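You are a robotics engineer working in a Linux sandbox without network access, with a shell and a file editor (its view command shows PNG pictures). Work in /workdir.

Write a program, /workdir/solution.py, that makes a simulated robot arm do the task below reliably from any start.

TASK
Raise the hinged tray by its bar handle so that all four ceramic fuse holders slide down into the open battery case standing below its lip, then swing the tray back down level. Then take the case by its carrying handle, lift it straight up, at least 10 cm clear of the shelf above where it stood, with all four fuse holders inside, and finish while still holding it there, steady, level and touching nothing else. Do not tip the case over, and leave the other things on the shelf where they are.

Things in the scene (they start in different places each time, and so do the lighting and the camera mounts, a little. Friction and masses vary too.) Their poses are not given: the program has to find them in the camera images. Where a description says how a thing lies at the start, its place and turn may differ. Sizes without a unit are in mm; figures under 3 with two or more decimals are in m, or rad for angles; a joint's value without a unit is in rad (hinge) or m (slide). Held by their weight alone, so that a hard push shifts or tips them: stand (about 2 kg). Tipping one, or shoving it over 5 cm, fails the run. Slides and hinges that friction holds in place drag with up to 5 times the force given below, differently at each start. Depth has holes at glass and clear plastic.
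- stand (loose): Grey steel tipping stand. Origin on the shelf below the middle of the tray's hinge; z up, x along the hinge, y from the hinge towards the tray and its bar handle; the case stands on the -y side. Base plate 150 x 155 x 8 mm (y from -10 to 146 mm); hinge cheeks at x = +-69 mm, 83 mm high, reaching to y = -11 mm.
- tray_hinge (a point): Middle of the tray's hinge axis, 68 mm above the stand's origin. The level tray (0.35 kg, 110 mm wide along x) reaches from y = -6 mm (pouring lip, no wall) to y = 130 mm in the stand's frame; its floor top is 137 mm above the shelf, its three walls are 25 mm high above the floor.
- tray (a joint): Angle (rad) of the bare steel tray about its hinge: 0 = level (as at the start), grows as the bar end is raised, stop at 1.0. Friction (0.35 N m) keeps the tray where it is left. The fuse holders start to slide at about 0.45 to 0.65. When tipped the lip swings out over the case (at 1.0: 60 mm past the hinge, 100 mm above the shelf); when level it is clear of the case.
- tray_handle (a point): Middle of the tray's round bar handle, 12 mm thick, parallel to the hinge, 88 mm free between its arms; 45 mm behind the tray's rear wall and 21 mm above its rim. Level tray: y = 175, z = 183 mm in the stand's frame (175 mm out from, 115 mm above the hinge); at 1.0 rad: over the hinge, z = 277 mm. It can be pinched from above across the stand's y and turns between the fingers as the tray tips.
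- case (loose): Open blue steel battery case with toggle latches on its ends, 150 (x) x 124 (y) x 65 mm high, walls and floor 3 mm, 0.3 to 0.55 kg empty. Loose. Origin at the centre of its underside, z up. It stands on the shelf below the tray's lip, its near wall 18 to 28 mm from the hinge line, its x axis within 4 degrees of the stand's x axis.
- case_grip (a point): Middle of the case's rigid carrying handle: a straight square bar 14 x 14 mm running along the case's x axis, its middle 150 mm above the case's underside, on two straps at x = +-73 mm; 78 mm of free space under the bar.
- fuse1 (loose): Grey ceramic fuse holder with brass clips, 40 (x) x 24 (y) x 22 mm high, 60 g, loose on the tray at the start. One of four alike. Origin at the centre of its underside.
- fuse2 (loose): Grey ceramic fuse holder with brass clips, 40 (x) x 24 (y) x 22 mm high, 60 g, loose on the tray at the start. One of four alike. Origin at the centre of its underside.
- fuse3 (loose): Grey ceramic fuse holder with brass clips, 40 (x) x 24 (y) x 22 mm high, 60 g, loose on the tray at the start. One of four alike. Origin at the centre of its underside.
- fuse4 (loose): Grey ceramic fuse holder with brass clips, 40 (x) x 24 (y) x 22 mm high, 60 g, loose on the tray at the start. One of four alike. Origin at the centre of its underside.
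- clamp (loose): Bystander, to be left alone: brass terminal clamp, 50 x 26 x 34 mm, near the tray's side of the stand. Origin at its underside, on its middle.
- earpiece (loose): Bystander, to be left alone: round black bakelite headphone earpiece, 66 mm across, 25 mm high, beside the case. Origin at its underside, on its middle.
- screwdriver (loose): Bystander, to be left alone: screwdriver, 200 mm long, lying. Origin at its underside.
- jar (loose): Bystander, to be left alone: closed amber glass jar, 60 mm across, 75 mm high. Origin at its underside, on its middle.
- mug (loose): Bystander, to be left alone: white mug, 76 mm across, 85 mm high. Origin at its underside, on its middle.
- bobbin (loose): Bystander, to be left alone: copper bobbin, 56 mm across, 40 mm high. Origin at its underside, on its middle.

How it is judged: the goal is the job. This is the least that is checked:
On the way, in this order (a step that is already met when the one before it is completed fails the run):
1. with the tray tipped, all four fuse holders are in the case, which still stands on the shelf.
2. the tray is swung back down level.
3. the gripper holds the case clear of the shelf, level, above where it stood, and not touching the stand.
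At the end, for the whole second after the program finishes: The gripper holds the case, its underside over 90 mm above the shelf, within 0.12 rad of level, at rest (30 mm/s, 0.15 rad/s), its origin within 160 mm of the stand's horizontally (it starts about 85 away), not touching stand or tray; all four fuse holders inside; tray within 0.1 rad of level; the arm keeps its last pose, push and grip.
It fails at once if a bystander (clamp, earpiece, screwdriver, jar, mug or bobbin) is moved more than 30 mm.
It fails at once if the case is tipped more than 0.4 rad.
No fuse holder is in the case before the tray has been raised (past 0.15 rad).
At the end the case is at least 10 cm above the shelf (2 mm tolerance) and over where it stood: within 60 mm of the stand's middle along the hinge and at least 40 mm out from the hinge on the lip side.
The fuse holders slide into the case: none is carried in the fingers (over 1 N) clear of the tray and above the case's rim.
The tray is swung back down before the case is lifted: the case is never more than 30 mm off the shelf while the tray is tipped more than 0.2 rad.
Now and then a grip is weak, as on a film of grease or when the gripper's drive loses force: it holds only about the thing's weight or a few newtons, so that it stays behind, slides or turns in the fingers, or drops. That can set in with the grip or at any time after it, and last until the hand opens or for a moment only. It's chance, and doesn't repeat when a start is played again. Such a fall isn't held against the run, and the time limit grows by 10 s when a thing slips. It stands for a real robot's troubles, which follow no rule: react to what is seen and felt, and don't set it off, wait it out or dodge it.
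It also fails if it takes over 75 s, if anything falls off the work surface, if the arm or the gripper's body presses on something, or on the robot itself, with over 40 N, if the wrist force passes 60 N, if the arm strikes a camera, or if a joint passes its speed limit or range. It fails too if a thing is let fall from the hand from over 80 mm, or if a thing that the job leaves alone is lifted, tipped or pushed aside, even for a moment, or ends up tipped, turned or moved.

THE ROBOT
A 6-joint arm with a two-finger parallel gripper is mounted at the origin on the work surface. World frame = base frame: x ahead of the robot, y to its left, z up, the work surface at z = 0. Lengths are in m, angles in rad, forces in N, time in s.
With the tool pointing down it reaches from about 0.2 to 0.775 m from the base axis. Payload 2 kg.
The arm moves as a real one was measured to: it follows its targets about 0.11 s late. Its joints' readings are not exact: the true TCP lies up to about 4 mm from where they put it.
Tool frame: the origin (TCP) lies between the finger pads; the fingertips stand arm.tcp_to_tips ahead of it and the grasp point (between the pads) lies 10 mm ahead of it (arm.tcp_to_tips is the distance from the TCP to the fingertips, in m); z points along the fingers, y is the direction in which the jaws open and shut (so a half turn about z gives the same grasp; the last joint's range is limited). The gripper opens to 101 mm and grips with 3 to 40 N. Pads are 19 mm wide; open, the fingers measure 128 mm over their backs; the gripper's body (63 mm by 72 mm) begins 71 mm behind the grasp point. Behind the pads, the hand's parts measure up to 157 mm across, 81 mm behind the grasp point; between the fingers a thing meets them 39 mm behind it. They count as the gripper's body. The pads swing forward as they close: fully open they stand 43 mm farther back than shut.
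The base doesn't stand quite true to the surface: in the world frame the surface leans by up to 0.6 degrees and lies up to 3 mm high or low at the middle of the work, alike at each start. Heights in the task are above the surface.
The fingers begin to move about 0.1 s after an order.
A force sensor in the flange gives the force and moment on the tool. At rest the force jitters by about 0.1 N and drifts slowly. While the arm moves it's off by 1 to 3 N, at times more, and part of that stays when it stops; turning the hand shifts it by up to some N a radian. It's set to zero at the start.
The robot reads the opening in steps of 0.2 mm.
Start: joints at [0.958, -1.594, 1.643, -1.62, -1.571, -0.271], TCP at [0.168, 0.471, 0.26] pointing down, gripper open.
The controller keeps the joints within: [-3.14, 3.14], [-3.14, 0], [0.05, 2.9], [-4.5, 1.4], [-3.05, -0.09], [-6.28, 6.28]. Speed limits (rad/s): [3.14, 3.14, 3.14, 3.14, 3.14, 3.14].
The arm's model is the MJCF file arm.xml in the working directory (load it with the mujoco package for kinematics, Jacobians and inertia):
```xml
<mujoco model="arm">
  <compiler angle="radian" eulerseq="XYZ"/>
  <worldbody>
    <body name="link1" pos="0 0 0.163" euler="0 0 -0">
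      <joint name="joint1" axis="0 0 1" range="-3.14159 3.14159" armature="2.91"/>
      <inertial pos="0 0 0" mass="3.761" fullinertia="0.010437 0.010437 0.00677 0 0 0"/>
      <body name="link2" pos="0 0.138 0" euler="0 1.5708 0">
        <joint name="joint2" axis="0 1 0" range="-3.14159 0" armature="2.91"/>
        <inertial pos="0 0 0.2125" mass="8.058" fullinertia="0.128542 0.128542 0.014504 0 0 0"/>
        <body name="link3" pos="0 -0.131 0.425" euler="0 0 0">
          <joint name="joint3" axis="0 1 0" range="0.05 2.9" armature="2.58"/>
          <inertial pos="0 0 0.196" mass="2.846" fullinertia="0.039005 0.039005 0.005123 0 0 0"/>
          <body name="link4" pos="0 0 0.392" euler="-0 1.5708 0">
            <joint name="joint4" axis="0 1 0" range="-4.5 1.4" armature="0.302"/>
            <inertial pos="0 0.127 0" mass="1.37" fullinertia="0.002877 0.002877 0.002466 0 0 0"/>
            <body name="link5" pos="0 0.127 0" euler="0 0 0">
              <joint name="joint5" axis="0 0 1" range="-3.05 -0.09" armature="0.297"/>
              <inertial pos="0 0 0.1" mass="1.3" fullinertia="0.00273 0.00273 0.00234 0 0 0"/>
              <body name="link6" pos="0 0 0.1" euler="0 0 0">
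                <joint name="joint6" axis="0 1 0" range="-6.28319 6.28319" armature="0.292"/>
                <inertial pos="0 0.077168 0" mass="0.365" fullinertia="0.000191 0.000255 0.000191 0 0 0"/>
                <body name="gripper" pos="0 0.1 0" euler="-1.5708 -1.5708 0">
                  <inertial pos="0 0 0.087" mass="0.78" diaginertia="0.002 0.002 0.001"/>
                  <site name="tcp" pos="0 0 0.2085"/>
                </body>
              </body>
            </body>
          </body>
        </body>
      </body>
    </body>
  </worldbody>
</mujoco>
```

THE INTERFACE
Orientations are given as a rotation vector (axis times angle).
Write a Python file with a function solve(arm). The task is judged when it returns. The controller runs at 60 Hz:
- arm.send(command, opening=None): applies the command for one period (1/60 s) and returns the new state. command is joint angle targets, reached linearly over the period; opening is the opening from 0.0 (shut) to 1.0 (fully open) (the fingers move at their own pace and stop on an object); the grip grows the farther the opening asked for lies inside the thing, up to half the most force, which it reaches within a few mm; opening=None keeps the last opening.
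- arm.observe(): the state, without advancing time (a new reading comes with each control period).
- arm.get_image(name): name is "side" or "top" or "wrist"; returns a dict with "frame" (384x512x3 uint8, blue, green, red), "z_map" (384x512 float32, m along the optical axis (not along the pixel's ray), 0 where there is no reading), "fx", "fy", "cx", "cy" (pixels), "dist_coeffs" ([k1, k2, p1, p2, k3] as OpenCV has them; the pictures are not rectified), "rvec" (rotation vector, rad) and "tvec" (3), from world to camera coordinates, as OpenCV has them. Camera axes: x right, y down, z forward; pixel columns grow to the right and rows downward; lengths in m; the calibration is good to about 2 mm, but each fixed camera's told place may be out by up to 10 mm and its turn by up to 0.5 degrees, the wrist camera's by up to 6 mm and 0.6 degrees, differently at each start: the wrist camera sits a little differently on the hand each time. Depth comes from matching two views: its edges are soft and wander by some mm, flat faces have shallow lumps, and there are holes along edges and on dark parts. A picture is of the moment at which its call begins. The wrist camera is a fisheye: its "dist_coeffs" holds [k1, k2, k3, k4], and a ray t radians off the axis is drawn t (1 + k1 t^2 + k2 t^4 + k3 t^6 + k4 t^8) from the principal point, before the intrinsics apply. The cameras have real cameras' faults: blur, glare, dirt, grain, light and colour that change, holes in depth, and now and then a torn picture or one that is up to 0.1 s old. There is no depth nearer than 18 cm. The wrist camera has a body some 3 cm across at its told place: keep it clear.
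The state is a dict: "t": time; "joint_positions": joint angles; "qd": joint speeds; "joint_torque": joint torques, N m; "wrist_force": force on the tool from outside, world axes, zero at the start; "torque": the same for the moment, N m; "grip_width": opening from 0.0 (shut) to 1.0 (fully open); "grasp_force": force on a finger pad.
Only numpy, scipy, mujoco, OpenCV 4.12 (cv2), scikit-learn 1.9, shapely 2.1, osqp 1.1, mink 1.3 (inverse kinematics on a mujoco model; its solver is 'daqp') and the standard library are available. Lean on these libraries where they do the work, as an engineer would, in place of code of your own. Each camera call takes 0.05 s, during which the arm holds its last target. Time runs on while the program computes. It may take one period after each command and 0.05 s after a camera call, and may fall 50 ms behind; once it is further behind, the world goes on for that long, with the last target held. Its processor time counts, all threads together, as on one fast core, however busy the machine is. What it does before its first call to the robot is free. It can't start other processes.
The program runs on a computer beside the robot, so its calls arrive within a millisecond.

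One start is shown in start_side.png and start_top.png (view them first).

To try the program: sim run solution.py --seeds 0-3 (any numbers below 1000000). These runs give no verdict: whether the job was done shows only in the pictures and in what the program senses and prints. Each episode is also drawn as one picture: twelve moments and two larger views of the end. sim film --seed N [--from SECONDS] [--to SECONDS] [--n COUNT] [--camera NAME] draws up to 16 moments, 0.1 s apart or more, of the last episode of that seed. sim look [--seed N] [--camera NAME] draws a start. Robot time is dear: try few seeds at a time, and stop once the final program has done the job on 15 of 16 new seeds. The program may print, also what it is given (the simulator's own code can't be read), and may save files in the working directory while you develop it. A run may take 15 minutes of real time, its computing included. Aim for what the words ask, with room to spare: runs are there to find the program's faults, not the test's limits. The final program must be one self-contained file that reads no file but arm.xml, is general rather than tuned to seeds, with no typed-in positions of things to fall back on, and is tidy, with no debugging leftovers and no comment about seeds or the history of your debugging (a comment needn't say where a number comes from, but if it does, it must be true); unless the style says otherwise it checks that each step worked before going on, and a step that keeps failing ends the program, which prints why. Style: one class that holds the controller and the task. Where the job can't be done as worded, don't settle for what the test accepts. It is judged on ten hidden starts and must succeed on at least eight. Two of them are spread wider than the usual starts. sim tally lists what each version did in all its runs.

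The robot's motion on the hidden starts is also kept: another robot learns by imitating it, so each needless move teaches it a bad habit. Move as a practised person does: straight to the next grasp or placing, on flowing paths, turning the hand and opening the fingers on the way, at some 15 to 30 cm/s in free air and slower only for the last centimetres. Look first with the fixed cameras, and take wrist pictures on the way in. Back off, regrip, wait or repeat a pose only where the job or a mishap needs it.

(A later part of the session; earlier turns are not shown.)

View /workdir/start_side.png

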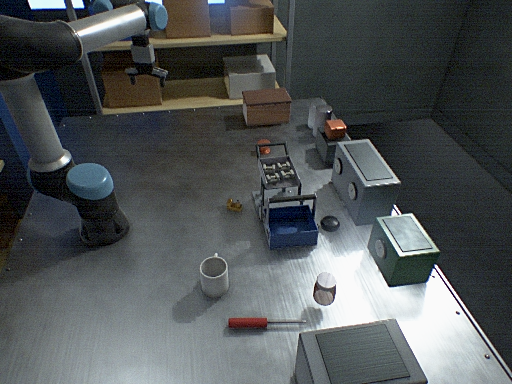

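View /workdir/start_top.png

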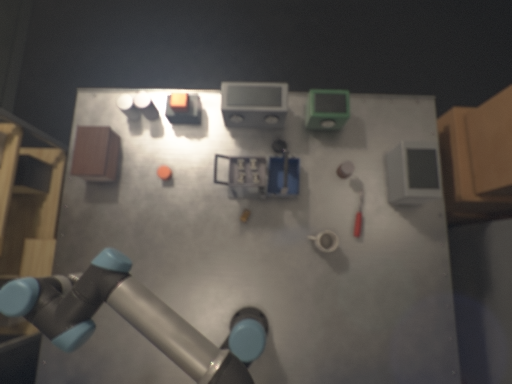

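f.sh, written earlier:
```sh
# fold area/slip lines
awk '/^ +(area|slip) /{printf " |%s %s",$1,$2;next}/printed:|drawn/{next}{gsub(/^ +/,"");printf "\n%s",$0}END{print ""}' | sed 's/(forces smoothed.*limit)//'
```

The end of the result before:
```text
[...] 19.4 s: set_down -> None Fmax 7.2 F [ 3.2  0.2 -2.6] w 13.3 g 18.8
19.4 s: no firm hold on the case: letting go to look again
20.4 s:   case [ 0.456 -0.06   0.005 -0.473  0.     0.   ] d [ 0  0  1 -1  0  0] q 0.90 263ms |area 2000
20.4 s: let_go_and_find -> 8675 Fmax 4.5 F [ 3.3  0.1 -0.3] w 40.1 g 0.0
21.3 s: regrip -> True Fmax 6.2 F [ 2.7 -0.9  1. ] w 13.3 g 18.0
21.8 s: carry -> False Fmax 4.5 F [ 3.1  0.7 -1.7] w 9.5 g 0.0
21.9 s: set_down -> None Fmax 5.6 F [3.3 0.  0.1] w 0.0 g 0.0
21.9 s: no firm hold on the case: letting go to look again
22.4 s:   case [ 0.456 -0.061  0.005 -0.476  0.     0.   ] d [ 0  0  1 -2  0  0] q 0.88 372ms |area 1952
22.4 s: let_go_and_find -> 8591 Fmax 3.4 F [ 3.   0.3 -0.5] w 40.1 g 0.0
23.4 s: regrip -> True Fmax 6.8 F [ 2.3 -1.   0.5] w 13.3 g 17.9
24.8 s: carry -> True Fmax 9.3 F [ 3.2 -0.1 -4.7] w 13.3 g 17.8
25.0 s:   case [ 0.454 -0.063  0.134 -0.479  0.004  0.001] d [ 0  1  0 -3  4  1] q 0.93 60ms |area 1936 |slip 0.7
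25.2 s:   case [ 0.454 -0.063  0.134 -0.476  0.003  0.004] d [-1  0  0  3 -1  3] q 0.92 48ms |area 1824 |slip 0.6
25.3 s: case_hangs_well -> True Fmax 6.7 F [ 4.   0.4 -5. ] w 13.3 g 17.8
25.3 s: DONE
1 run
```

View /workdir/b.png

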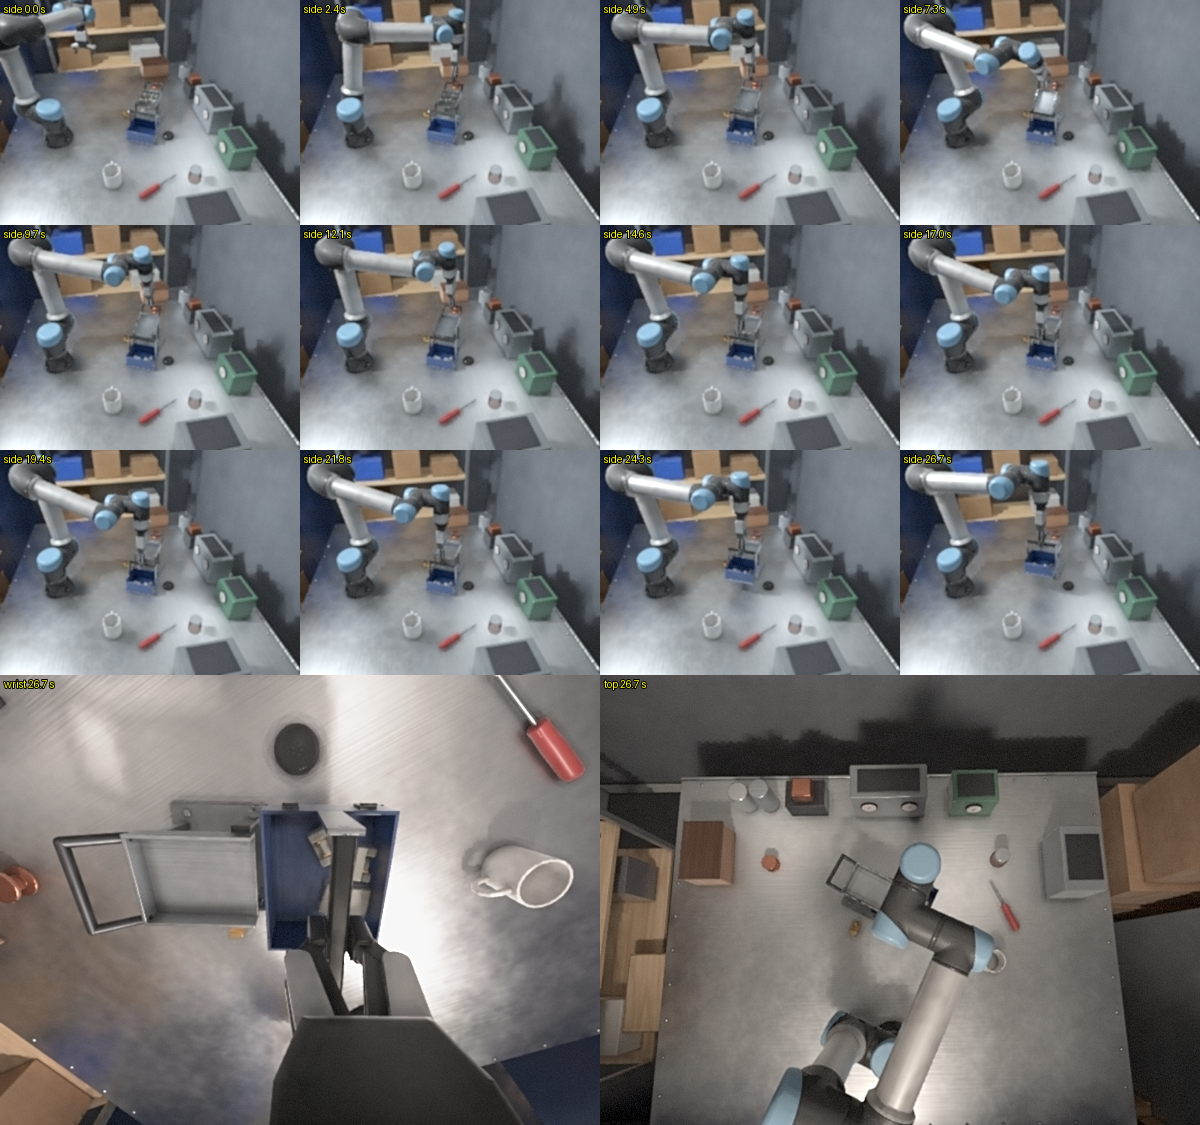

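```bash
cd /workdir; sed -i 's/^TRIES = 5/TRIES = 6/' solution.py; awk 'length>100' solution.py; sed -n 1,400p solution.py
```

```bash
cd /workdir; sim run solution.py --seeds 1000-1007 | sed 's/(forces smoothed.*limit)//'
```

```text
"""Tip a tray of fuse holders into a battery case, level the tray, and lift the case.

The top camera finds the stand. On the way to each handle, a model of the tray or the case is
fitted to the wrist camera's depth, which corrects the path in flight. Each step is checked by
touch and by sight, and is taken up again if the grip slipped.

A pose starts with x, y, z and yaw. The hand's is that of the grasp point and goes on with its
lean from pointing down, the stand's with the tray's angle, the case's with its roll and pitch.
"""
import itertools

import cv2
import mink
import mujoco
import numpy as np
from scipy import ndimage
from scipy.interpolate import BSpline
from scipy.optimize import least_squares
from scipy.spatial.transform import Rotation

DT = 1 / 60
UP = np.array([0.0, 0.0, 1.0, 0.0, 0.0])

# The hand
GRASP_AHEAD = 0.010         # from the TCP to the grasp point
WRIST_BEHIND = 0.3185       # from the grasp point to the wrist's axis
WRIST_REACH = 0.77          # from the base axis, with the elbow still bent
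JAW_SPAN = 0.101
JAW_READY = 0.040 / JAW_SPAN
FIRM_GRIP = 10.0            # N on a pad
MAX_SLIP = 0.010            # how far a bar may lie from the grasp point

# Motion
TRAVEL_SPEED = 0.28
HANDLING_SPEED = 0.16
TURN_RATES = np.array([2.4, 0.9])       # of the hand's yaw and lean, at most
HOVER = 0.09                # height above a handle at which the hand comes in
CLEAR_HEIGHT = 0.22         # above this the fingertips pass over the level tray's bar
LOOK_AT = (0.10, 0.05)      # way left to go at each wrist picture
BUMP_FORCE = 12.0

# The job
POUR_ANGLE = 0.76
STEEPEST_ANGLE = 0.96
TIPPED_TRAY = 0.6           # the pour counts once the tray is seen empty above this angle
LEVEL_TRAY = 0.04
MAX_SHOVE = 0.03            # a stand that has slid this far is not tipped further
LIFT_HEIGHT = 0.13
MIN_HEIGHT = 0.11
LEVEL_CASE = 0.08
CASE_GAP = 0.023            # kept between the rising case and the hinge line
TRIES = 6

# The things. Faces are those that show from above: (a corner, one side, the other side) in mm.
# The tray's frame lies on the hinge and tips with it.
HINGE = np.array([0.0, 0.0, 0.068])
TRAY_BAR = np.array([0.0, 0.175, 0.115])
TRAY_BAR_WIDTH = 0.012
TRAY_FLOOR = 0.069
TRAY_FACES = [
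    [(-54, -6, 69), (108, 0, 0), (0, 136, 0)],      # floor
    [(-54, -6, 69), (0, 0, 25), (0, 136, 0)],       # walls
    [(54, -6, 69), (0, 0, 25), (0, 136, 0)],
    [(-54, 130, 69), (0, 0, 25), (108, 0, 0)],
    [(-52, 171, 119), (104, 0, 0), (0, 4, 2)],      # bar
    [(-52, 175, 121), (104, 0, 0), (0, 4, -2)],
    [(-52, 179, 119), (104, 0, 0), (0, 2, -4)],
    [(-52, 134, 94), (6, 0, 0), (0, 39, 26)],       # arms
    [(46, 134, 94), (6, 0, 0), (0, 39, 26)]]
CASE_FROM_STAND = np.array([0.0, -0.085, 0.0])
CASE_BAR = np.array([0.0, 0.0, 0.150])
CASE_BAR_WIDTH = 0.014
CASE_FACES = [
    [(-73, -60, 3), (146, 0, 0), (0, 120, 0)],      # floor
    [(-73, -60, 3), (146, 0, 0), (0, 0, 62)],       # walls
    [(-73, 60, 3), (146, 0, 0), (0, 0, 62)],
    [(-73, -60, 3), (0, 120, 0), (0, 0, 62)],
    [(73, -60, 3), (0, 120, 0), (0, 0, 62)],
    [(-73, -10, 65), (0, 20, 0), (0, 0, 92)],       # straps
    [(73, -10, 65), (0, 20, 0), (0, 0, 92)],
    [(-73, -5, 157), (146, 0, 0), (0, 10, 0)]]      # bar
FAR = 0.012                 # distances from the faces are capped at this
FUSE_GLIMPSE = 250e-6       # m^2: about a quarter of a fuse holder, seen from above

# The fixed cameras' map of what stands at the tray's height
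MAP_CELL = 0.005
MAP_CORNER = np.array([-0.2, -1.0])
MAP_SHAPE = (240, 400)
STENCIL_REACH = 45          # cells


class FusePourer:
    """The controller and the task. A step that keeps failing raises RuntimeError."""

    def __init__(self, arm):
        cv2.setNumThreads(1)
        model = mujoco.MjModel.from_xml_path("arm.xml")
        self.target = mink.Configuration(model)
        self.reading = mink.Configuration(model)
        self.tcp_task = mink.FrameTask("tcp", "site", position_cost=1.0, orientation_cost=0.3)
        self.limits = [mink.ConfigurationLimit(model),
                       mink.VelocityLimit(model, {f"joint{i}": 2.5 for i in range(1, 7)})]
        self.stencils = [(yaw, self.stand_stencil(yaw)) for yaw in np.radians(range(-180, 180, 6))]
        self.tray_field = self.distance_field(TRAY_FACES)
        self.case_field = self.distance_field(CASE_FACES)
        self.rays = {}
        self.wrist_shift = np.zeros(3)
        self.ground = 0.0
        self.stand = self.case = None
        self.half_turn = self.lean_back = 0.0
        self.load_seen = False

        self.arm = arm
        self.state = arm.observe()
        self.force = np.zeros(3)
        self.target.update(self.state["joint_positions"])
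        self.hand = self.measured_hand()
        self.opening = 1.0

    # ---- The task ----

    def run(self):
        self.calibrate_wrist_camera()
        self.find_stand()
        self.choose_grip()
        self.empty_tray()
        self.lift_case()

    def choose_grip(self):
        """Have the camera on the far side, and lean back if the wrist would run out of reach."""
        x, y, _, yaw, _ = self.stand
        self.half_turn = np.pi * round((np.arctan2(y, x) - yaw) / np.pi)
        for lean_back in np.linspace(0.0, 0.5, 6):
            self.lean_back = lean_back
            tipped = self.tray_grip(np.append(self.stand[:4], POUR_ANGLE + 0.1))
            if np.linalg.norm((tipped + WRIST_BEHIND * self.backward(tipped))[:2]) < WRIST_REACH:
                break

    def empty_tray(self):
        """Tip the tray until it is seen to be empty, then lower it until it is seen to be level."""
        holding = self.reach(self.tray_grip, self.track_tray, self.search_tray, TRAY_BAR_WIDTH)
        home, angle, slips = self.stand[:2].copy(), POUR_ANGLE, 0
        for _ in range(2 * TRIES):
            points = self.inspect(self.check_tray) if holding and self.swing(angle) else None
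            holding = points is not None and self.slip(self.tray_grip()) < MAX_SLIP
            if not holding:
                slips += 1
                if slips == TRIES:
                    raise RuntimeError("the tray's bar keeps slipping")
                self.report("no firm hold on the tray's bar: letting go to look again")
                points = self.let_go_and_find("tray", self.search_tray)

            if self.tray_is_empty(points) and (angle == 0.0 or self.stand[4] > TIPPED_TRAY):
                angle = 0.0
                if self.stand[4] < LEVEL_TRAY:
                    self.release()
                    return
            elif holding and angle == STEEPEST_ANGLE:
                raise RuntimeError("a fuse holder will not slide off the tray")
            elif holding and np.linalg.norm(self.stand[:2] - home) > MAX_SHOVE:
                raise RuntimeError("the stand slides away instead of the tray tipping")
            else:
                angle = np.clip(self.stand[4] + 0.1, max(angle, POUR_ANGLE), STEEPEST_ANGLE)
            holding = holding or self.regrip(self.tray_grip(), TRAY_BAR_WIDTH)
        raise RuntimeError("the tray does not end up empty and level")

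    def lift_case(self):
        """Lift the case until it is seen to hang high, level and still."""
        self.case = np.r_[self.to_world(CASE_FROM_STAND, self.stand), self.stand[3], 0.0, 0.0]
        holding = self.reach(self.case_grip, self.track_case, self.search_case, CASE_BAR_WIDTH)
        for tries_left in reversed(range(TRIES)):
            if holding and self.try_lift():
                break
            if not tries_left:
                raise RuntimeError("the case keeps slipping")
            self.report("no firm hold on the case: letting go to look again")
            self.let_go_and_find("case", self.search_case)
            holding = self.regrip(self.case_grip(), CASE_BAR_WIDTH)
        if not self.load_seen:
            raise RuntimeError("no fuse holders show in the case")

    def try_lift(self):
        """Lift the gripped case. If it does not hang well, put it back and return False."""
        start, standing = self.hand.copy(), self.case.copy()
        if self.carry(start + LIFT_HEIGHT * UP + self.clearance_from_stand()):
            self.case[:3] += (self.hand - start)[:3]
            if self.case_hangs_well():
                return True
            start += max(0.0, (self.hand - self.case_grip())[2]) * UP
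        self.set_down(start)
        self.case = standing
        return False

    def case_hangs_well(self):
        """True once two pictures in a row show the case high, level and in the same place."""
        last = None
        for _ in range(TRIES):
            self.wait(0.2)
            if not self.holds(CASE_BAR_WIDTH) or self.inspect(self.check_case) is None:
                return False
            if (self.case[2] - self.ground < MIN_HEIGHT or np.hypot(*self.case[4:]) > LEVEL_CASE
                    or self.slip(self.case_grip()) > MAX_SLIP):
                return False
            if (last is not None and abs(self.case[2] - last[2]) < 0.001
                    and np.hypot(*(self.case - last)[4:]) < 0.02):
                self.step()
                return self.holds(CASE_BAR_WIDTH)
            last = self.case.copy()
        return False

    def clearance_from_stand(self):
        """The sideways move, if any, that keeps the rising case off the stand and the lip."""
        corners = self.to_world(np.array([[-0.075, 0.062, 0.0], [0.075, 0.062, 0.0]]), self.case)
        gap = -self.to_local(corners, self.stand)[:, 1].max()
        return -max(0.0, CASE_GAP - gap) * self.y_axis(self.stand)

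    def tray_grip(self, stand=None):
        """The hand's pose on the tray's bar. It leans along with the tray."""
        stand = self.stand if stand is None else stand
        hinge, axes = self.tray_frame(stand)
        return np.r_[hinge + axes @ TRAY_BAR, stand[3] + self.half_turn,
                     (stand[4] - self.lean_back) * np.cos(self.half_turn)]

    def case_grip(self):
        origin, axes = self.case_frame(self.case)
        return np.r_[origin + axes @ CASE_BAR, self.case[3] + self.half_turn, 0.0]

    def slip(self, grip):
        """How far along the fingers the bar lies from the grasp point."""
        return abs((self.measured_hand() - grip) @ self.backward(self.hand))

    def report(self, text):
        print(f"{self.state['t']:5.1f} s: {text}")

    # ---- Motion ----

    def step(self, pose=None):
        """Run one control period, with the hand's target moved to the pose if one is given."""
        if pose is not None:
            self.hand = pose.copy()
            self.tcp_task.set_target(mink.SE3.from_rotation_and_translation(
                mink.SO3.from_rpy_radians(np.pi + pose[4], 0.0, pose[3]),
                (pose + GRASP_AHEAD * self.backward(pose))[:3]))
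            speeds = mink.solve_ik(self.target, [self.tcp_task], DT, "daqp", damping=1e-5,
                                   limits=self.limits)
            self.target.integrate_inplace(speeds, DT)
        self.state = self.arm.send(self.target.q, self.opening)
        self.force += 0.25 * (self.state["wrist_force"] - self.force)

    def wait(self, seconds, until=lambda: False):
        for _ in range(round(seconds / DT)):
            if until():
                return True
            self.step()
        return until()

    def measured_hand(self):
        self.reading.update(self.state["joint_positions"])
        tcp = self.reading.get_transform_frame_to_world("tcp", "site")
        roll, _, yaw = Rotation.from_matrix(tcp.rotation().as_matrix()).as_euler("xyz")
        return np.r_[tcp.apply(np.array([0.0, 0.0, GRASP_AHEAD])), yaw, roll % (2 * np.pi) - np.pi]

    @staticmethod
    def ease(share):
        return (1 - np.cos(np.pi * np.minimum(share, 1.0))) / 2

    def progress(self, length, speed, rise, fall):
        """Distance covered after each period, with smooth ramps of the given durations."""
        length = max(length, 1e-3)
        shrink = min(1.0, np.sqrt(length / (speed * (rise + fall) / 2)))
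        rise, fall, speed = rise * shrink, fall * shrink, speed * shrink
        total = length / speed + (rise + fall) / 2
        t = np.arange(DT / 2, total, DT)
        distance = np.cumsum(self.ease(np.minimum(t / rise, (total - t) / fall)))
        return distance * length / distance[-1]

    def path(self, waypoints, speed, rise=0.5, fall=0.9):
        """Poses, one a period, through the waypoints with rounded corners, and the way left."""
        corners = np.array([self.hand, *waypoints])[:, :3]
        legs = np.maximum(np.linalg.norm(np.diff(corners, axis=0), axis=1), 1e-6)
        curve = [corners[:1]]
        for i in range(1, len(legs)):
            before, after = (corners[i + side] - corners[i] for side in (-1, 1))
            before *= min(0.07 / legs[i - 1], 0.7 if i == 1 else 0.5)
            after *= min(0.07 / legs[i], 0.7 if i == len(legs) - 1 else 0.5)
            bend = BSpline([0, 0, 0, 1, 1, 1], corners[i] + [before, np.zeros(3), after], 2)
            curve.append(bend(np.linspace(0, 1, 30)))
        curve = np.vstack(curve + [corners[-1:]])
        along = np.r_[0.0, np.cumsum(np.linalg.norm(np.diff(curve, axis=0), axis=1))]
        turn = (waypoints[-1] - self.hand)[3:]
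        turn_way = max(along[-1] - 0.07, 0.7 * along[-1], 1e-3)
        speed /= max(1.0, np.max(speed * np.abs(turn) * np.pi / 2 / turn_way / TURN_RATES))
        covered = self.progress(along[-1], speed, rise, fall)
        angles = self.hand[3:] + np.outer(self.ease(covered / turn_way), turn)
        poses = np.column_stack([np.interp(covered, along, axis) for axis in curve.T] + [angles])
        return poses, covered[-1] - covered

    def reach(self, grip, track, search, width):
        """Go to the pose grip(), which track() corrects on the way in, and pinch the bar there."""
        planned = grip()
        waypoints = [planned + HOVER * self.backward(planned), planned]
        if self.hand[2] < self.ground + CLEAR_HEIGHT:
            waypoints.insert(0, self.hand + 0.06 * self.backward(self.hand))
        poses, way_left = self.path(waypoints, TRAVEL_SPEED)
        self.opening = JAW_READY
        wanted, eased, correction = np.zeros((3, 5))
        looks, highest, i = list(LOOK_AT), -np.inf, 0
        while i < len(poses):
            look = bool(looks) and way_left[i] < looks[0]
            eased += 0.22 * (wanted - eased)
            correction += 0.22 * (eased - correction)
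            # The target stands still during a picture: leading it before and after hides that.
            if not self.close_in(poses[i + 1 if look else i] + correction, way_left[i]):
                return False
            i += 4 if look else 1
            if look:
                looks.pop(0)
                points = self.wrist_points()
                if track(points) and self.bar_shows(points, grip()):
                    # A late picture of a descent shows things too low: trust the highest.
                    wanted = grip() - planned
                    wanted[2] = highest = max(highest, wanted[2])
                elif not looks:
                    self.wait(0.25)
                    if self.inspect(track) is None and self.inspect(search) is None:
                        raise RuntimeError("the wrist camera cannot make out the handle")
                    return self.regrip(grip(), width)
        return self.wait(0.8, lambda: self.holds(width))

    def regrip(self, grip, width):
        """Pinch a bar that has just been seen from close above it."""
        away = self.backward(grip)
        above = grip + max((self.hand - grip) @ away, 0.03) * away
        for pose, way_left in zip(*self.path([above, grip], HANDLING_SPEED, 0.3, 0.6)):
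            if not self.close_in(pose, way_left):
                return False
        return self.wait(0.8, lambda: self.holds(width))

    def close_in(self, pose, way_left):
        """A step towards a bar, closing the fingers at the very end. False if they bump."""
        if way_left < 0.002:
            self.opening = 0.0
        self.step(pose)
        return self.opening == 0.0 or self.force[2] < BUMP_FORCE

    def swing(self, angle):
        """Turn the hand and the tray as one about the hinge. False if the grip gives.

        The stand slides at a few newtons. A hand that turns with the tray keeps the bar from
        rolling in the pads, which would add to the hinge's drag and haul the stand along.
        """
        hinge, axes = self.tray_frame(self.stand)
        first, start = self.stand[4], self.measured_hand()
        start[3] = self.hand[3]
        give = self.hand - start        # the arm's sag under load, let out on the way down
        radius = np.linalg.norm(TRAY_BAR)
        covered = self.progress(radius * abs(angle - first), HANDLING_SPEED, 0.5, 0.8)
        for share in covered / covered[-1]:
            turn = share * (angle - first)
            place = hinge + Rotation.from_rotvec(turn * axes[:, 0]).apply(start[:3] - hinge)
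            pose = np.r_[place, start[3], start[4] + turn * np.cos(self.half_turn)]
            self.stand[4] = first + turn
            self.step(pose + give * (1.0 if turn > 0 else 1 - self.ease(3 * share)))
            if not self.holds(TRAY_BAR_WIDTH):
                return False
            if turn < 0 and self.stand[4] < 0.15 and self.force[2] > 20.0:
                break
        return not self.wait(0.2 if angle else 0.1, lambda: not self.holds(TRAY_BAR_WIDTH))

    def carry(self, goal):
        """Take the held case to the goal. False if the grip gives."""
        for pose in self.path([goal], HANDLING_SPEED, 0.5, 0.6)[0]:
            self.step(pose)
            if not self.holds(CASE_BAR_WIDTH):
                return False
        return True

    def set_down(self, goal):
        """Lower the case, if it is still between the pads, until the shelf bears it."""
        self.wait(0.1)
        for pose in self.path([goal], HANDLING_SPEED)[0]:
            if self.force[2] > 5.0 or self.jaw_gap() < CASE_BAR_WIDTH / 2:
                break
            self.step(pose)

    def release(self):
        self.opening = max(JAW_READY, self.state["grip_width"])
        self.wait(0.5, lambda: self.state["grip_width"] > JAW_READY / 2)

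    def let_go_and_find(self, name, search):
        """Open the hand and find the thing, backing off only if needed. Returns the points seen."""
        self.wait(0.1)
        clear = self.jaw_gap() < TRAY_BAR_WIDTH / 2
        self.release()
        for _ in range(3):
            if not clear:
                for pose in self.path([self.hand + 0.04 * self.backward(self.hand)],
                                      HANDLING_SPEED, 0.3, 0.3)[0]:
                    self.step(pose)
            self.wait(0.2)
```

```text
seed 1000: ran (11.9 s)
  peaks : {'wrist_N': 23.45, 'joint_speed': 0.28}
  printed:
     10.6 s: done: the tray is level and empty, and the loaded case is held up
seed 1001: ran (12.58 s)
  peaks : {'wrist_N': 14.3, 'joint_speed': 0.26}
  printed:
     11.3 s: done: the tray is level and empty, and the loaded case is held up
seed 1002: ran (12.05 s)
  peaks : {'wrist_N': 21.7, 'joint_speed': 0.24}
  printed:
     10.8 s: done: the tray is level and empty, and the loaded case is held up
seed 1003: ran (12.03 s)
  peaks : {'wrist_N': 11.09, 'joint_speed': 0.27}
  printed:
     10.7 s: done: the tray is level and empty, and the loaded case is held up
seed 1004: ran (11.78 s)
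  peaks : {'wrist_N': 14.64, 'joint_speed': 0.28}
  printed:
     10.5 s: done: the tray is level and empty, and the loaded case is held up
seed 1005: ran (12.2 s)
  peaks : {'wrist_N': 30.11, 'joint_speed': 0.31}
  printed:
     10.9 s: done: the tray is level and empty, and the loaded case is held up
seed 1006: ran (11.45 s)
  peaks : {'wrist_N': 15.78, 'joint_speed': 0.33}
  printed:
     10.2 s: done: the tray is level and empty, and the loaded case is held up
seed 1007: ran (11.88 s)
  peaks : {'wrist_N': 19.34, 'joint_speed': 0.38}
  printed:
     10.6 s: done: the tray is level and empty, and the loaded case is held up
seed 1000 drawn, picture: /workdir/pics/film_50_1000.png
seed 1001 drawn, picture: /workdir/pics/film_50_1001.png
seed 1002 drawn, picture: /workdir/pics/film_50_1002.png
seed 1003 drawn, picture: /workdir/pics/film_50_1003.png
seed 1004 drawn, picture: /workdir/pics/film_50_1004.png
seed 1005 drawn, picture: /workdir/pics/film_50_1005.png
seed 1006 drawn, picture: /workdir/pics/film_50_1006.png
seed 1007 drawn, picture: /workdir/pics/film_50_1007.png
8 run
```

```bash
cd /workdir; sim run solution.py --seeds 1008-1015 | sed 's/(forces smoothed.*limit)//' | grep -v drawn; cat > ends.py <<'E'
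import cv2,glob,numpy as np
for k,R in enumerate([range(1000,1008),range(1008,1016)]):
    T=[]
    for s in R:
        im=cv2.imread(glob.glob(f'pics/film_*_{s}.png')[-1]);w=(255*(im[675:1025,:600]/255)**.7).astype(np.uint8)
        sd=cv2.resize(im[480:655,960:1160],(400,350),interpolation=cv2.INTER_CUBIC);sd=(255*(sd/255)**.7).astype(np.uint8)
        cv2.putText(w,str(s),(120,25),0,.8,(0,255,255),2);T.append(np.hstack([w,sd]))
    cv2.imwrite('ab'[k]+'.png',np.vstack([np.hstack(T[i:i+2]) for i in range(0,8,2)]))
E
python ends.py
```

View /workdir/a.png

View /workdir/b.png

```text
seed 1008: ran (11.98 s)
  peaks : {'wrist_N': 22.19, 'joint_speed': 0.25}
  printed:
     10.7 s: done: the tray is level and empty, and the loaded case is held up
seed 1009: ran (11.88 s)
  peaks : {'wrist_N': 21.72, 'joint_speed': 0.34}
  printed:
     10.6 s: done: the tray is level and empty, and the loaded case is held up
seed 1010: ran (11.7 s)
  peaks : {'wrist_N': 15.56, 'joint_speed': 0.27}
  printed:
     10.4 s: done: the tray is level and empty, and the loaded case is held up
seed 1011: ran (11.87 s)
  peaks : {'wrist_N': 21.89, 'joint_speed': 0.37}
  printed:
     10.6 s: done: the tray is level and empty, and the loaded case is held up
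seed 1012: ran (11.87 s)
  peaks : {'wrist_N': 19.86, 'joint_speed': 0.32}
  printed:
     10.6 s: done: the tray is level and empty, and the loaded case is held up
seed 1013: ran (12.15 s)
  peaks : {'wrist_N': 11.76, 'joint_speed': 0.3}
  printed:
     10.8 s: done: the tray is level and empty, and the loaded case is held up
seed 1014: ran (11.68 s)
  peaks : {'wrist_N': 8.5, 'joint_speed': 0.32}
  printed:
     10.4 s: done: the tray is level and empty, and the loaded case is held up
seed 1015: ran (12.4 s)
  peaks : {'wrist_N': 16.55, 'joint_speed': 0.26}
  printed:
     11.1 s: done: the tray is level and empty, and the loaded case is held up
8 run
```

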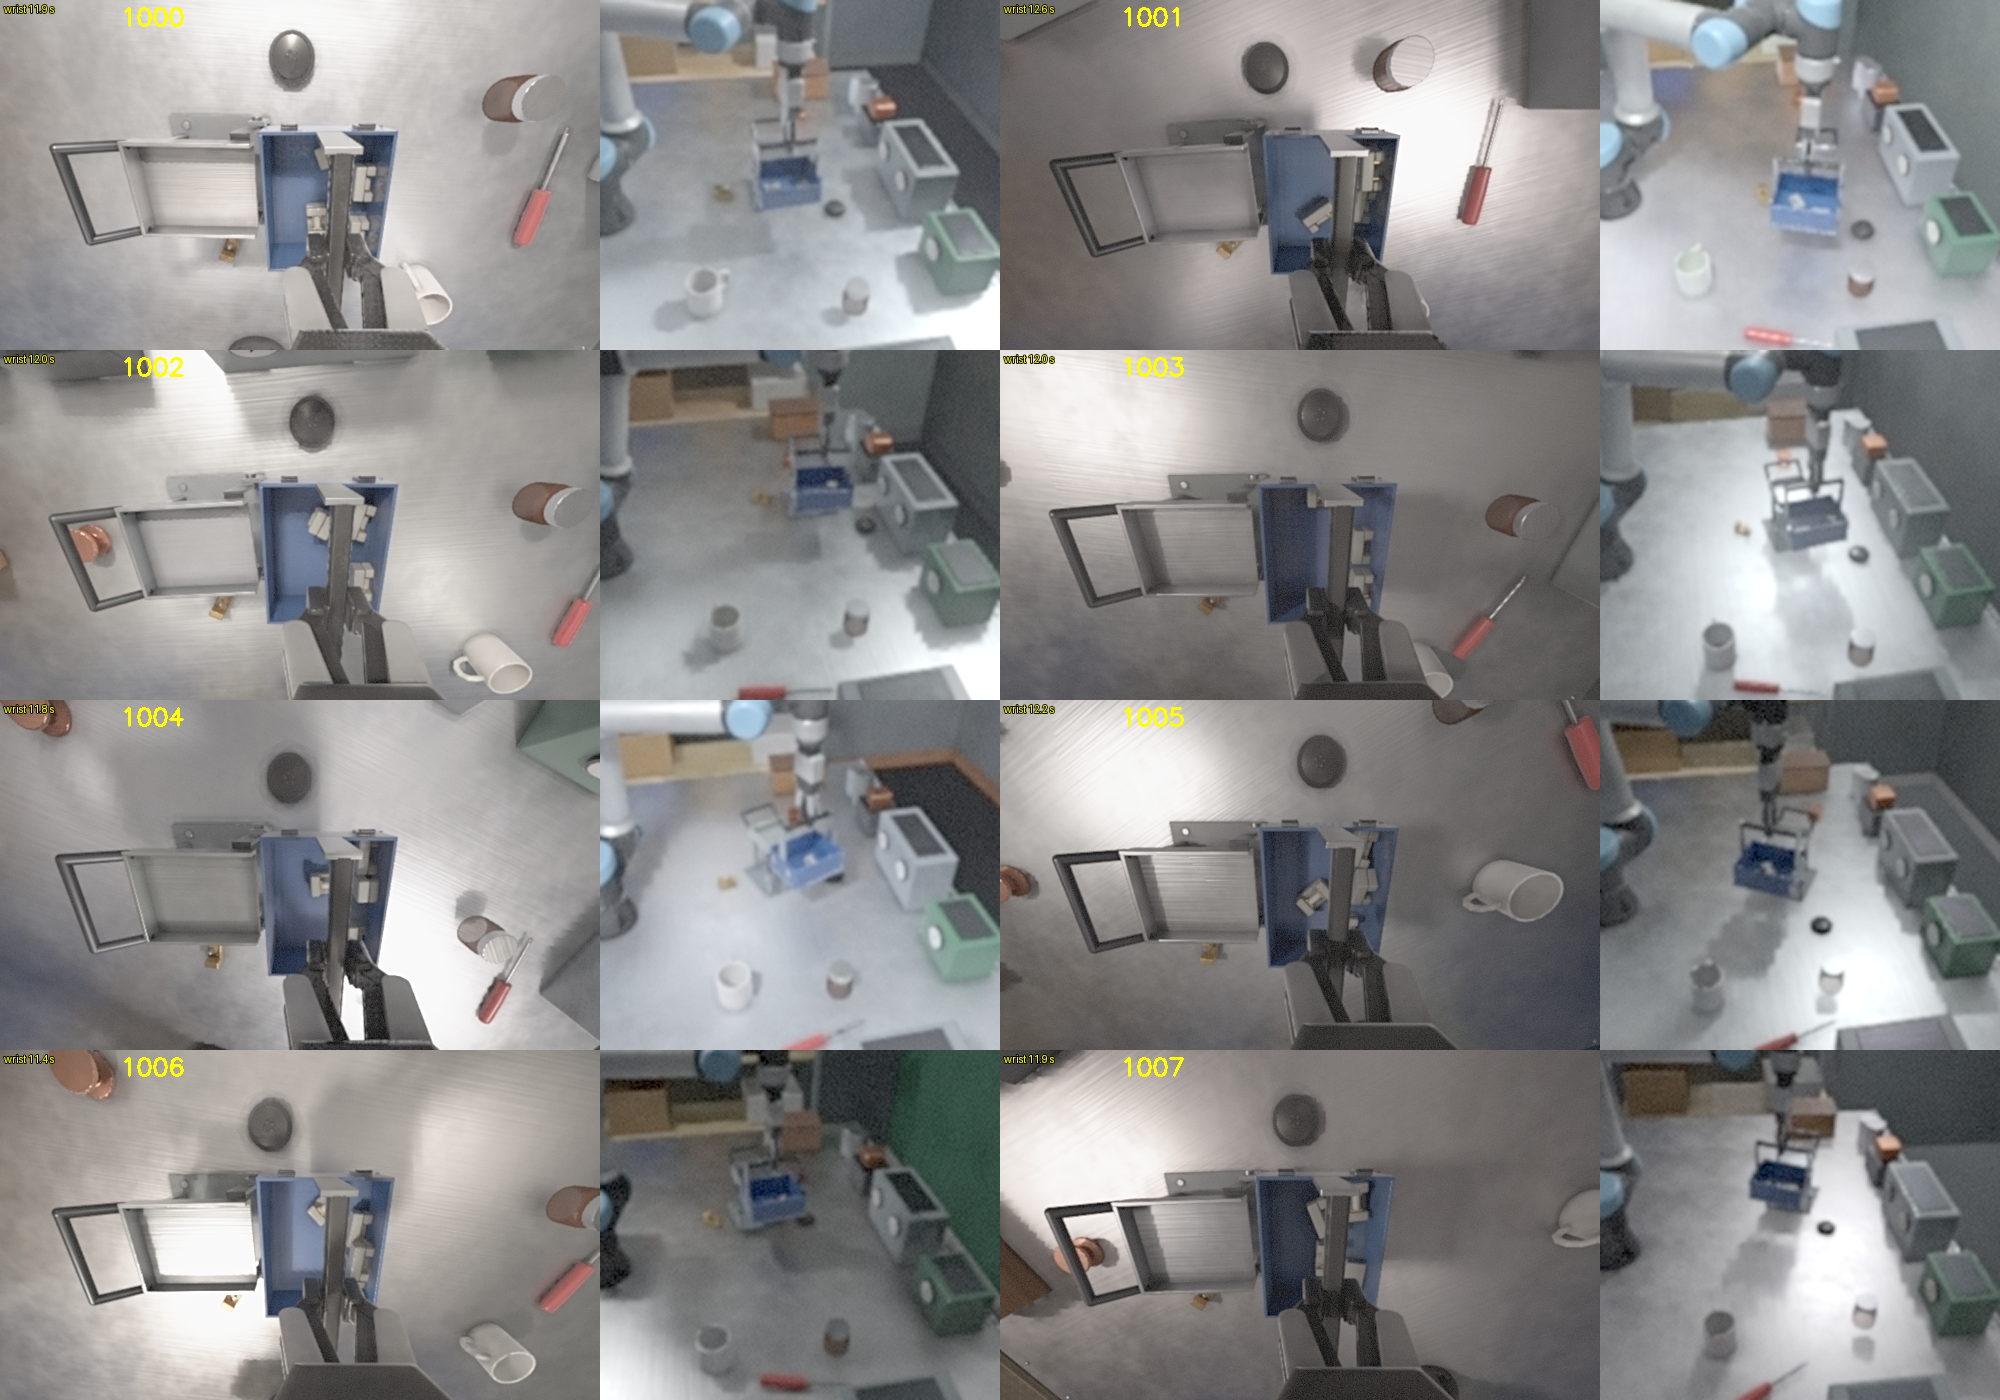

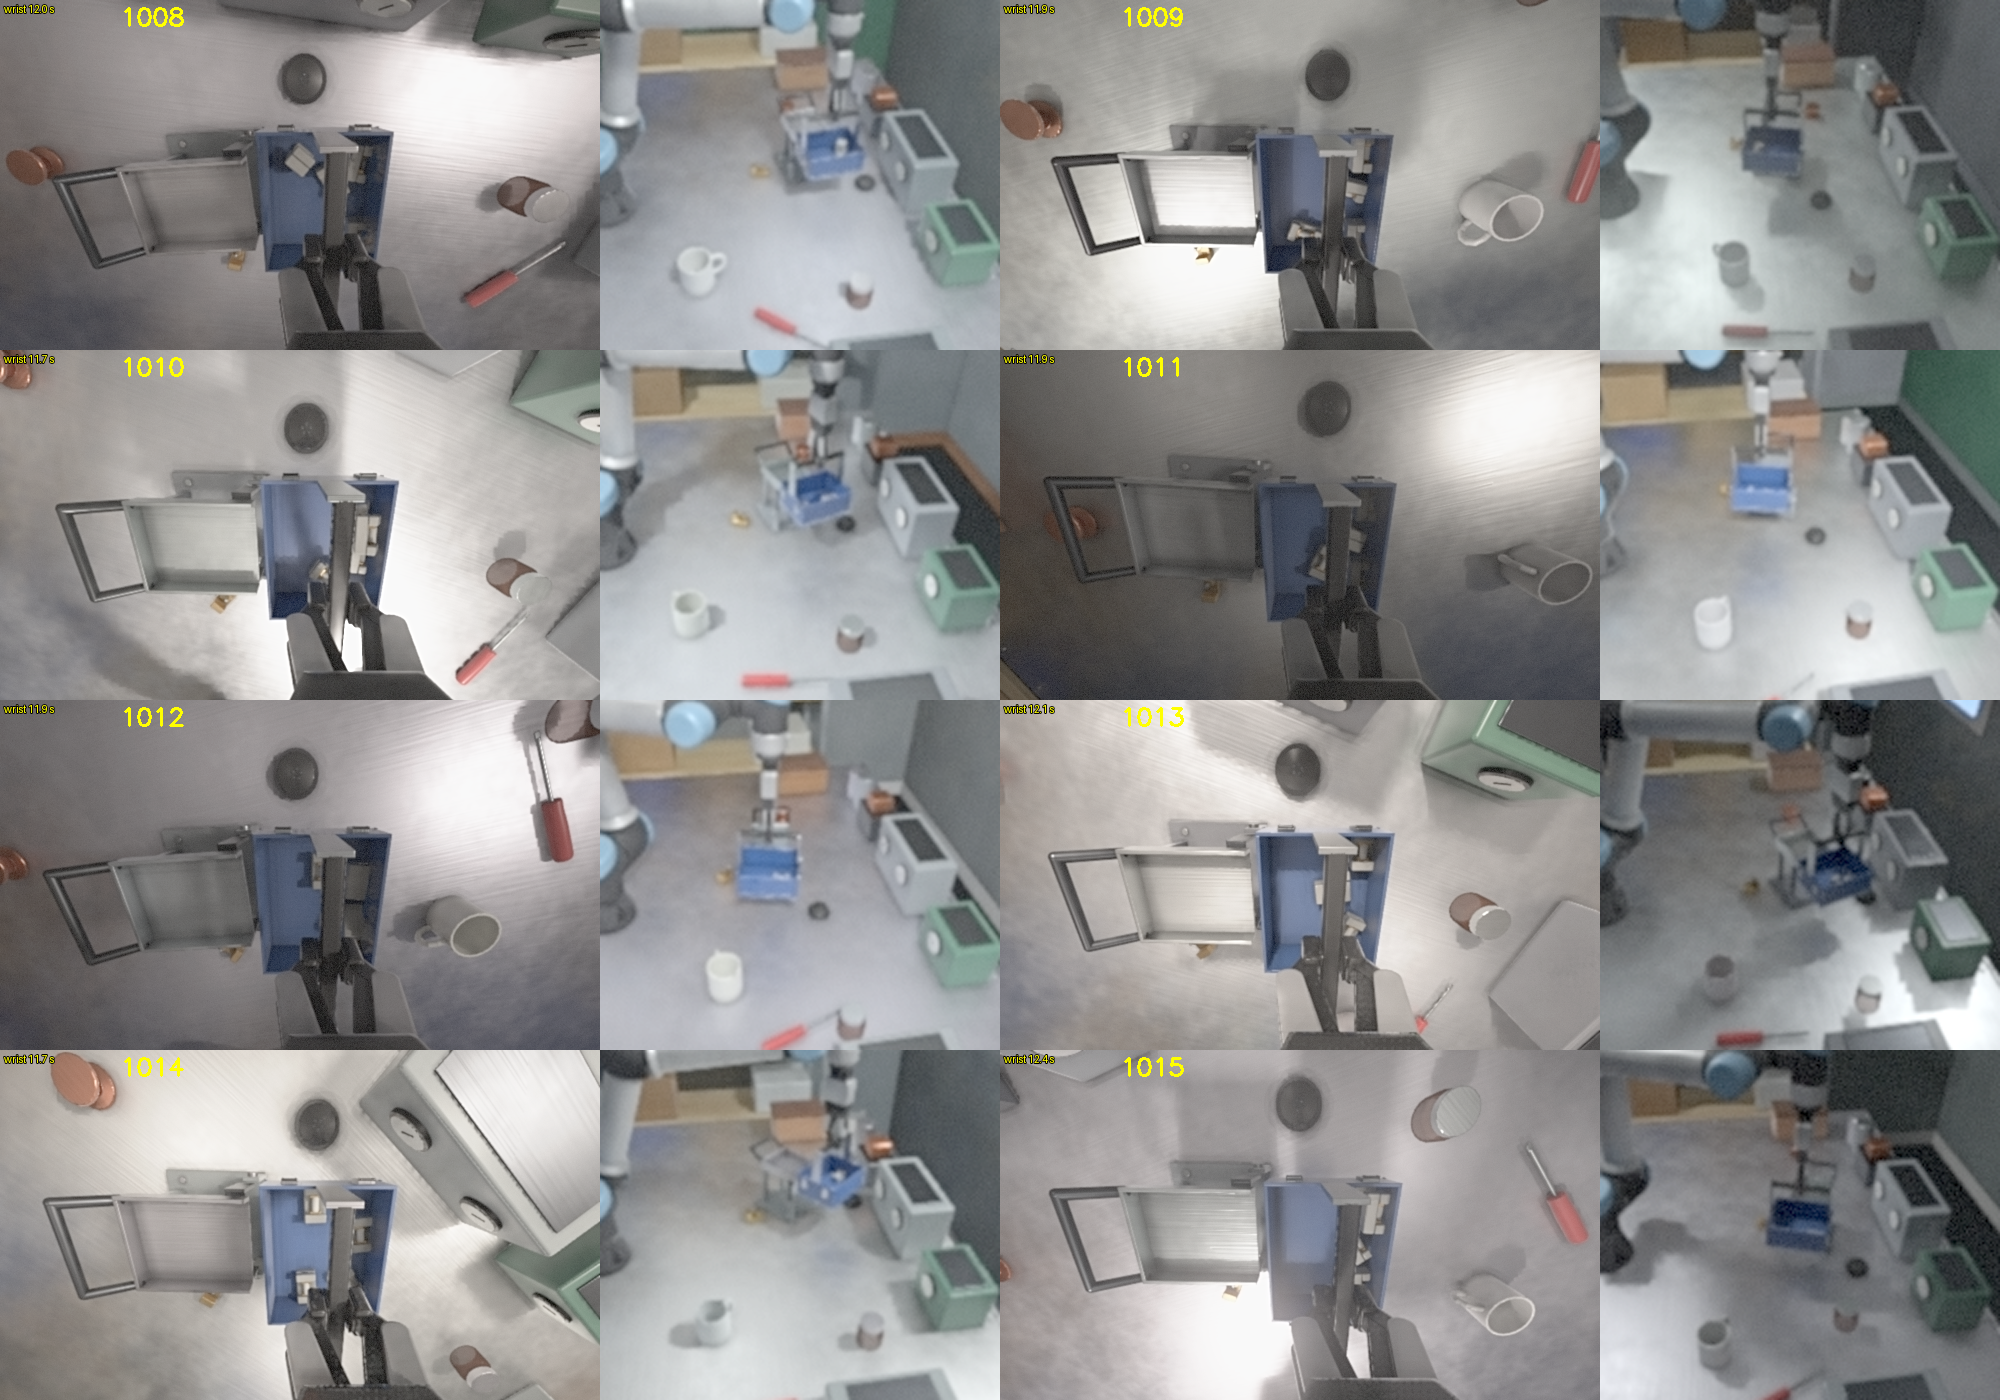

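```bash
cd /workdir; mkdir -p dev && mv data cap.py coarse.py dev.py ends.py exp1.py f.sh i?.py inj.py kin.py lag.py ls.py off*.py tq.py tr.py u.py v?.py a.png b.png m_*.png dev/; rm -rf __pycache__; ls; sim tally | tail -25
```

```text
arm.xml
dev
pics
solution.py
start_side.png
start_top.png
versions 1-4: 21 runs
version 5, dev.py: 4 runs, on seeds 0-3; peak wrist force 19 N, highest fall 91 mm, largest shift of a thing to be left alone 0 mm
version 6, dev.py: 6 runs, on seeds 4-9; peak wrist force 23 N, highest fall 86 mm, largest shift of a thing to be left alone 0 mm
version 7, i1.py: 1 runs, on seeds 10; peak wrist force 13 N, highest fall 82 mm, largest shift of a thing to be left alone 0 mm
version 8, i2.py: 1 runs, on seeds 11; peak wrist force 18 N, highest fall 80 mm, largest shift of a thing to be left alone 0 mm
version 9, i3.py: 1 runs, on seeds 12; peak wrist force 27 N, highest fall 83 mm, largest shift of a thing to be left alone 0 mm
version 10, i4.py: 1 runs, on seeds 13; peak wrist force 21 N, highest fall 86 mm, largest shift of a thing to be left alone 0 mm
version 11, i5.py: 1 runs, on seeds 14; peak wrist force 12 N, highest fall 85 mm, largest shift of a thing to be left alone 0 mm
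version 12, i5.py: 1 runs, on seeds 15; peak wrist force 14 N, highest fall 70 mm, largest shift of a thing to be left alone 0 mm
version 13, i2.py: 1 runs, on seeds 16; peak wrist force 15 N, highest fall 75 mm, largest shift of a thing to be left alone 0 mm
version 14, i3.py: 1 runs, on seeds 17; peak wrist force 26 N, highest fall 68 mm, largest shift of a thing to be left alone 0 mm
version 15, i2.py: 3 runs, on seeds 18-19; peak wrist force 15 N, highest fall 84 mm, largest shift of a thing to be left alone 0 mm
version 16, solution.py as it stands: 16 runs, on seeds 1000-1015; peak wrist force 30 N, highest fall 90 mm, largest shift of a thing to be left alone 0 mm
```

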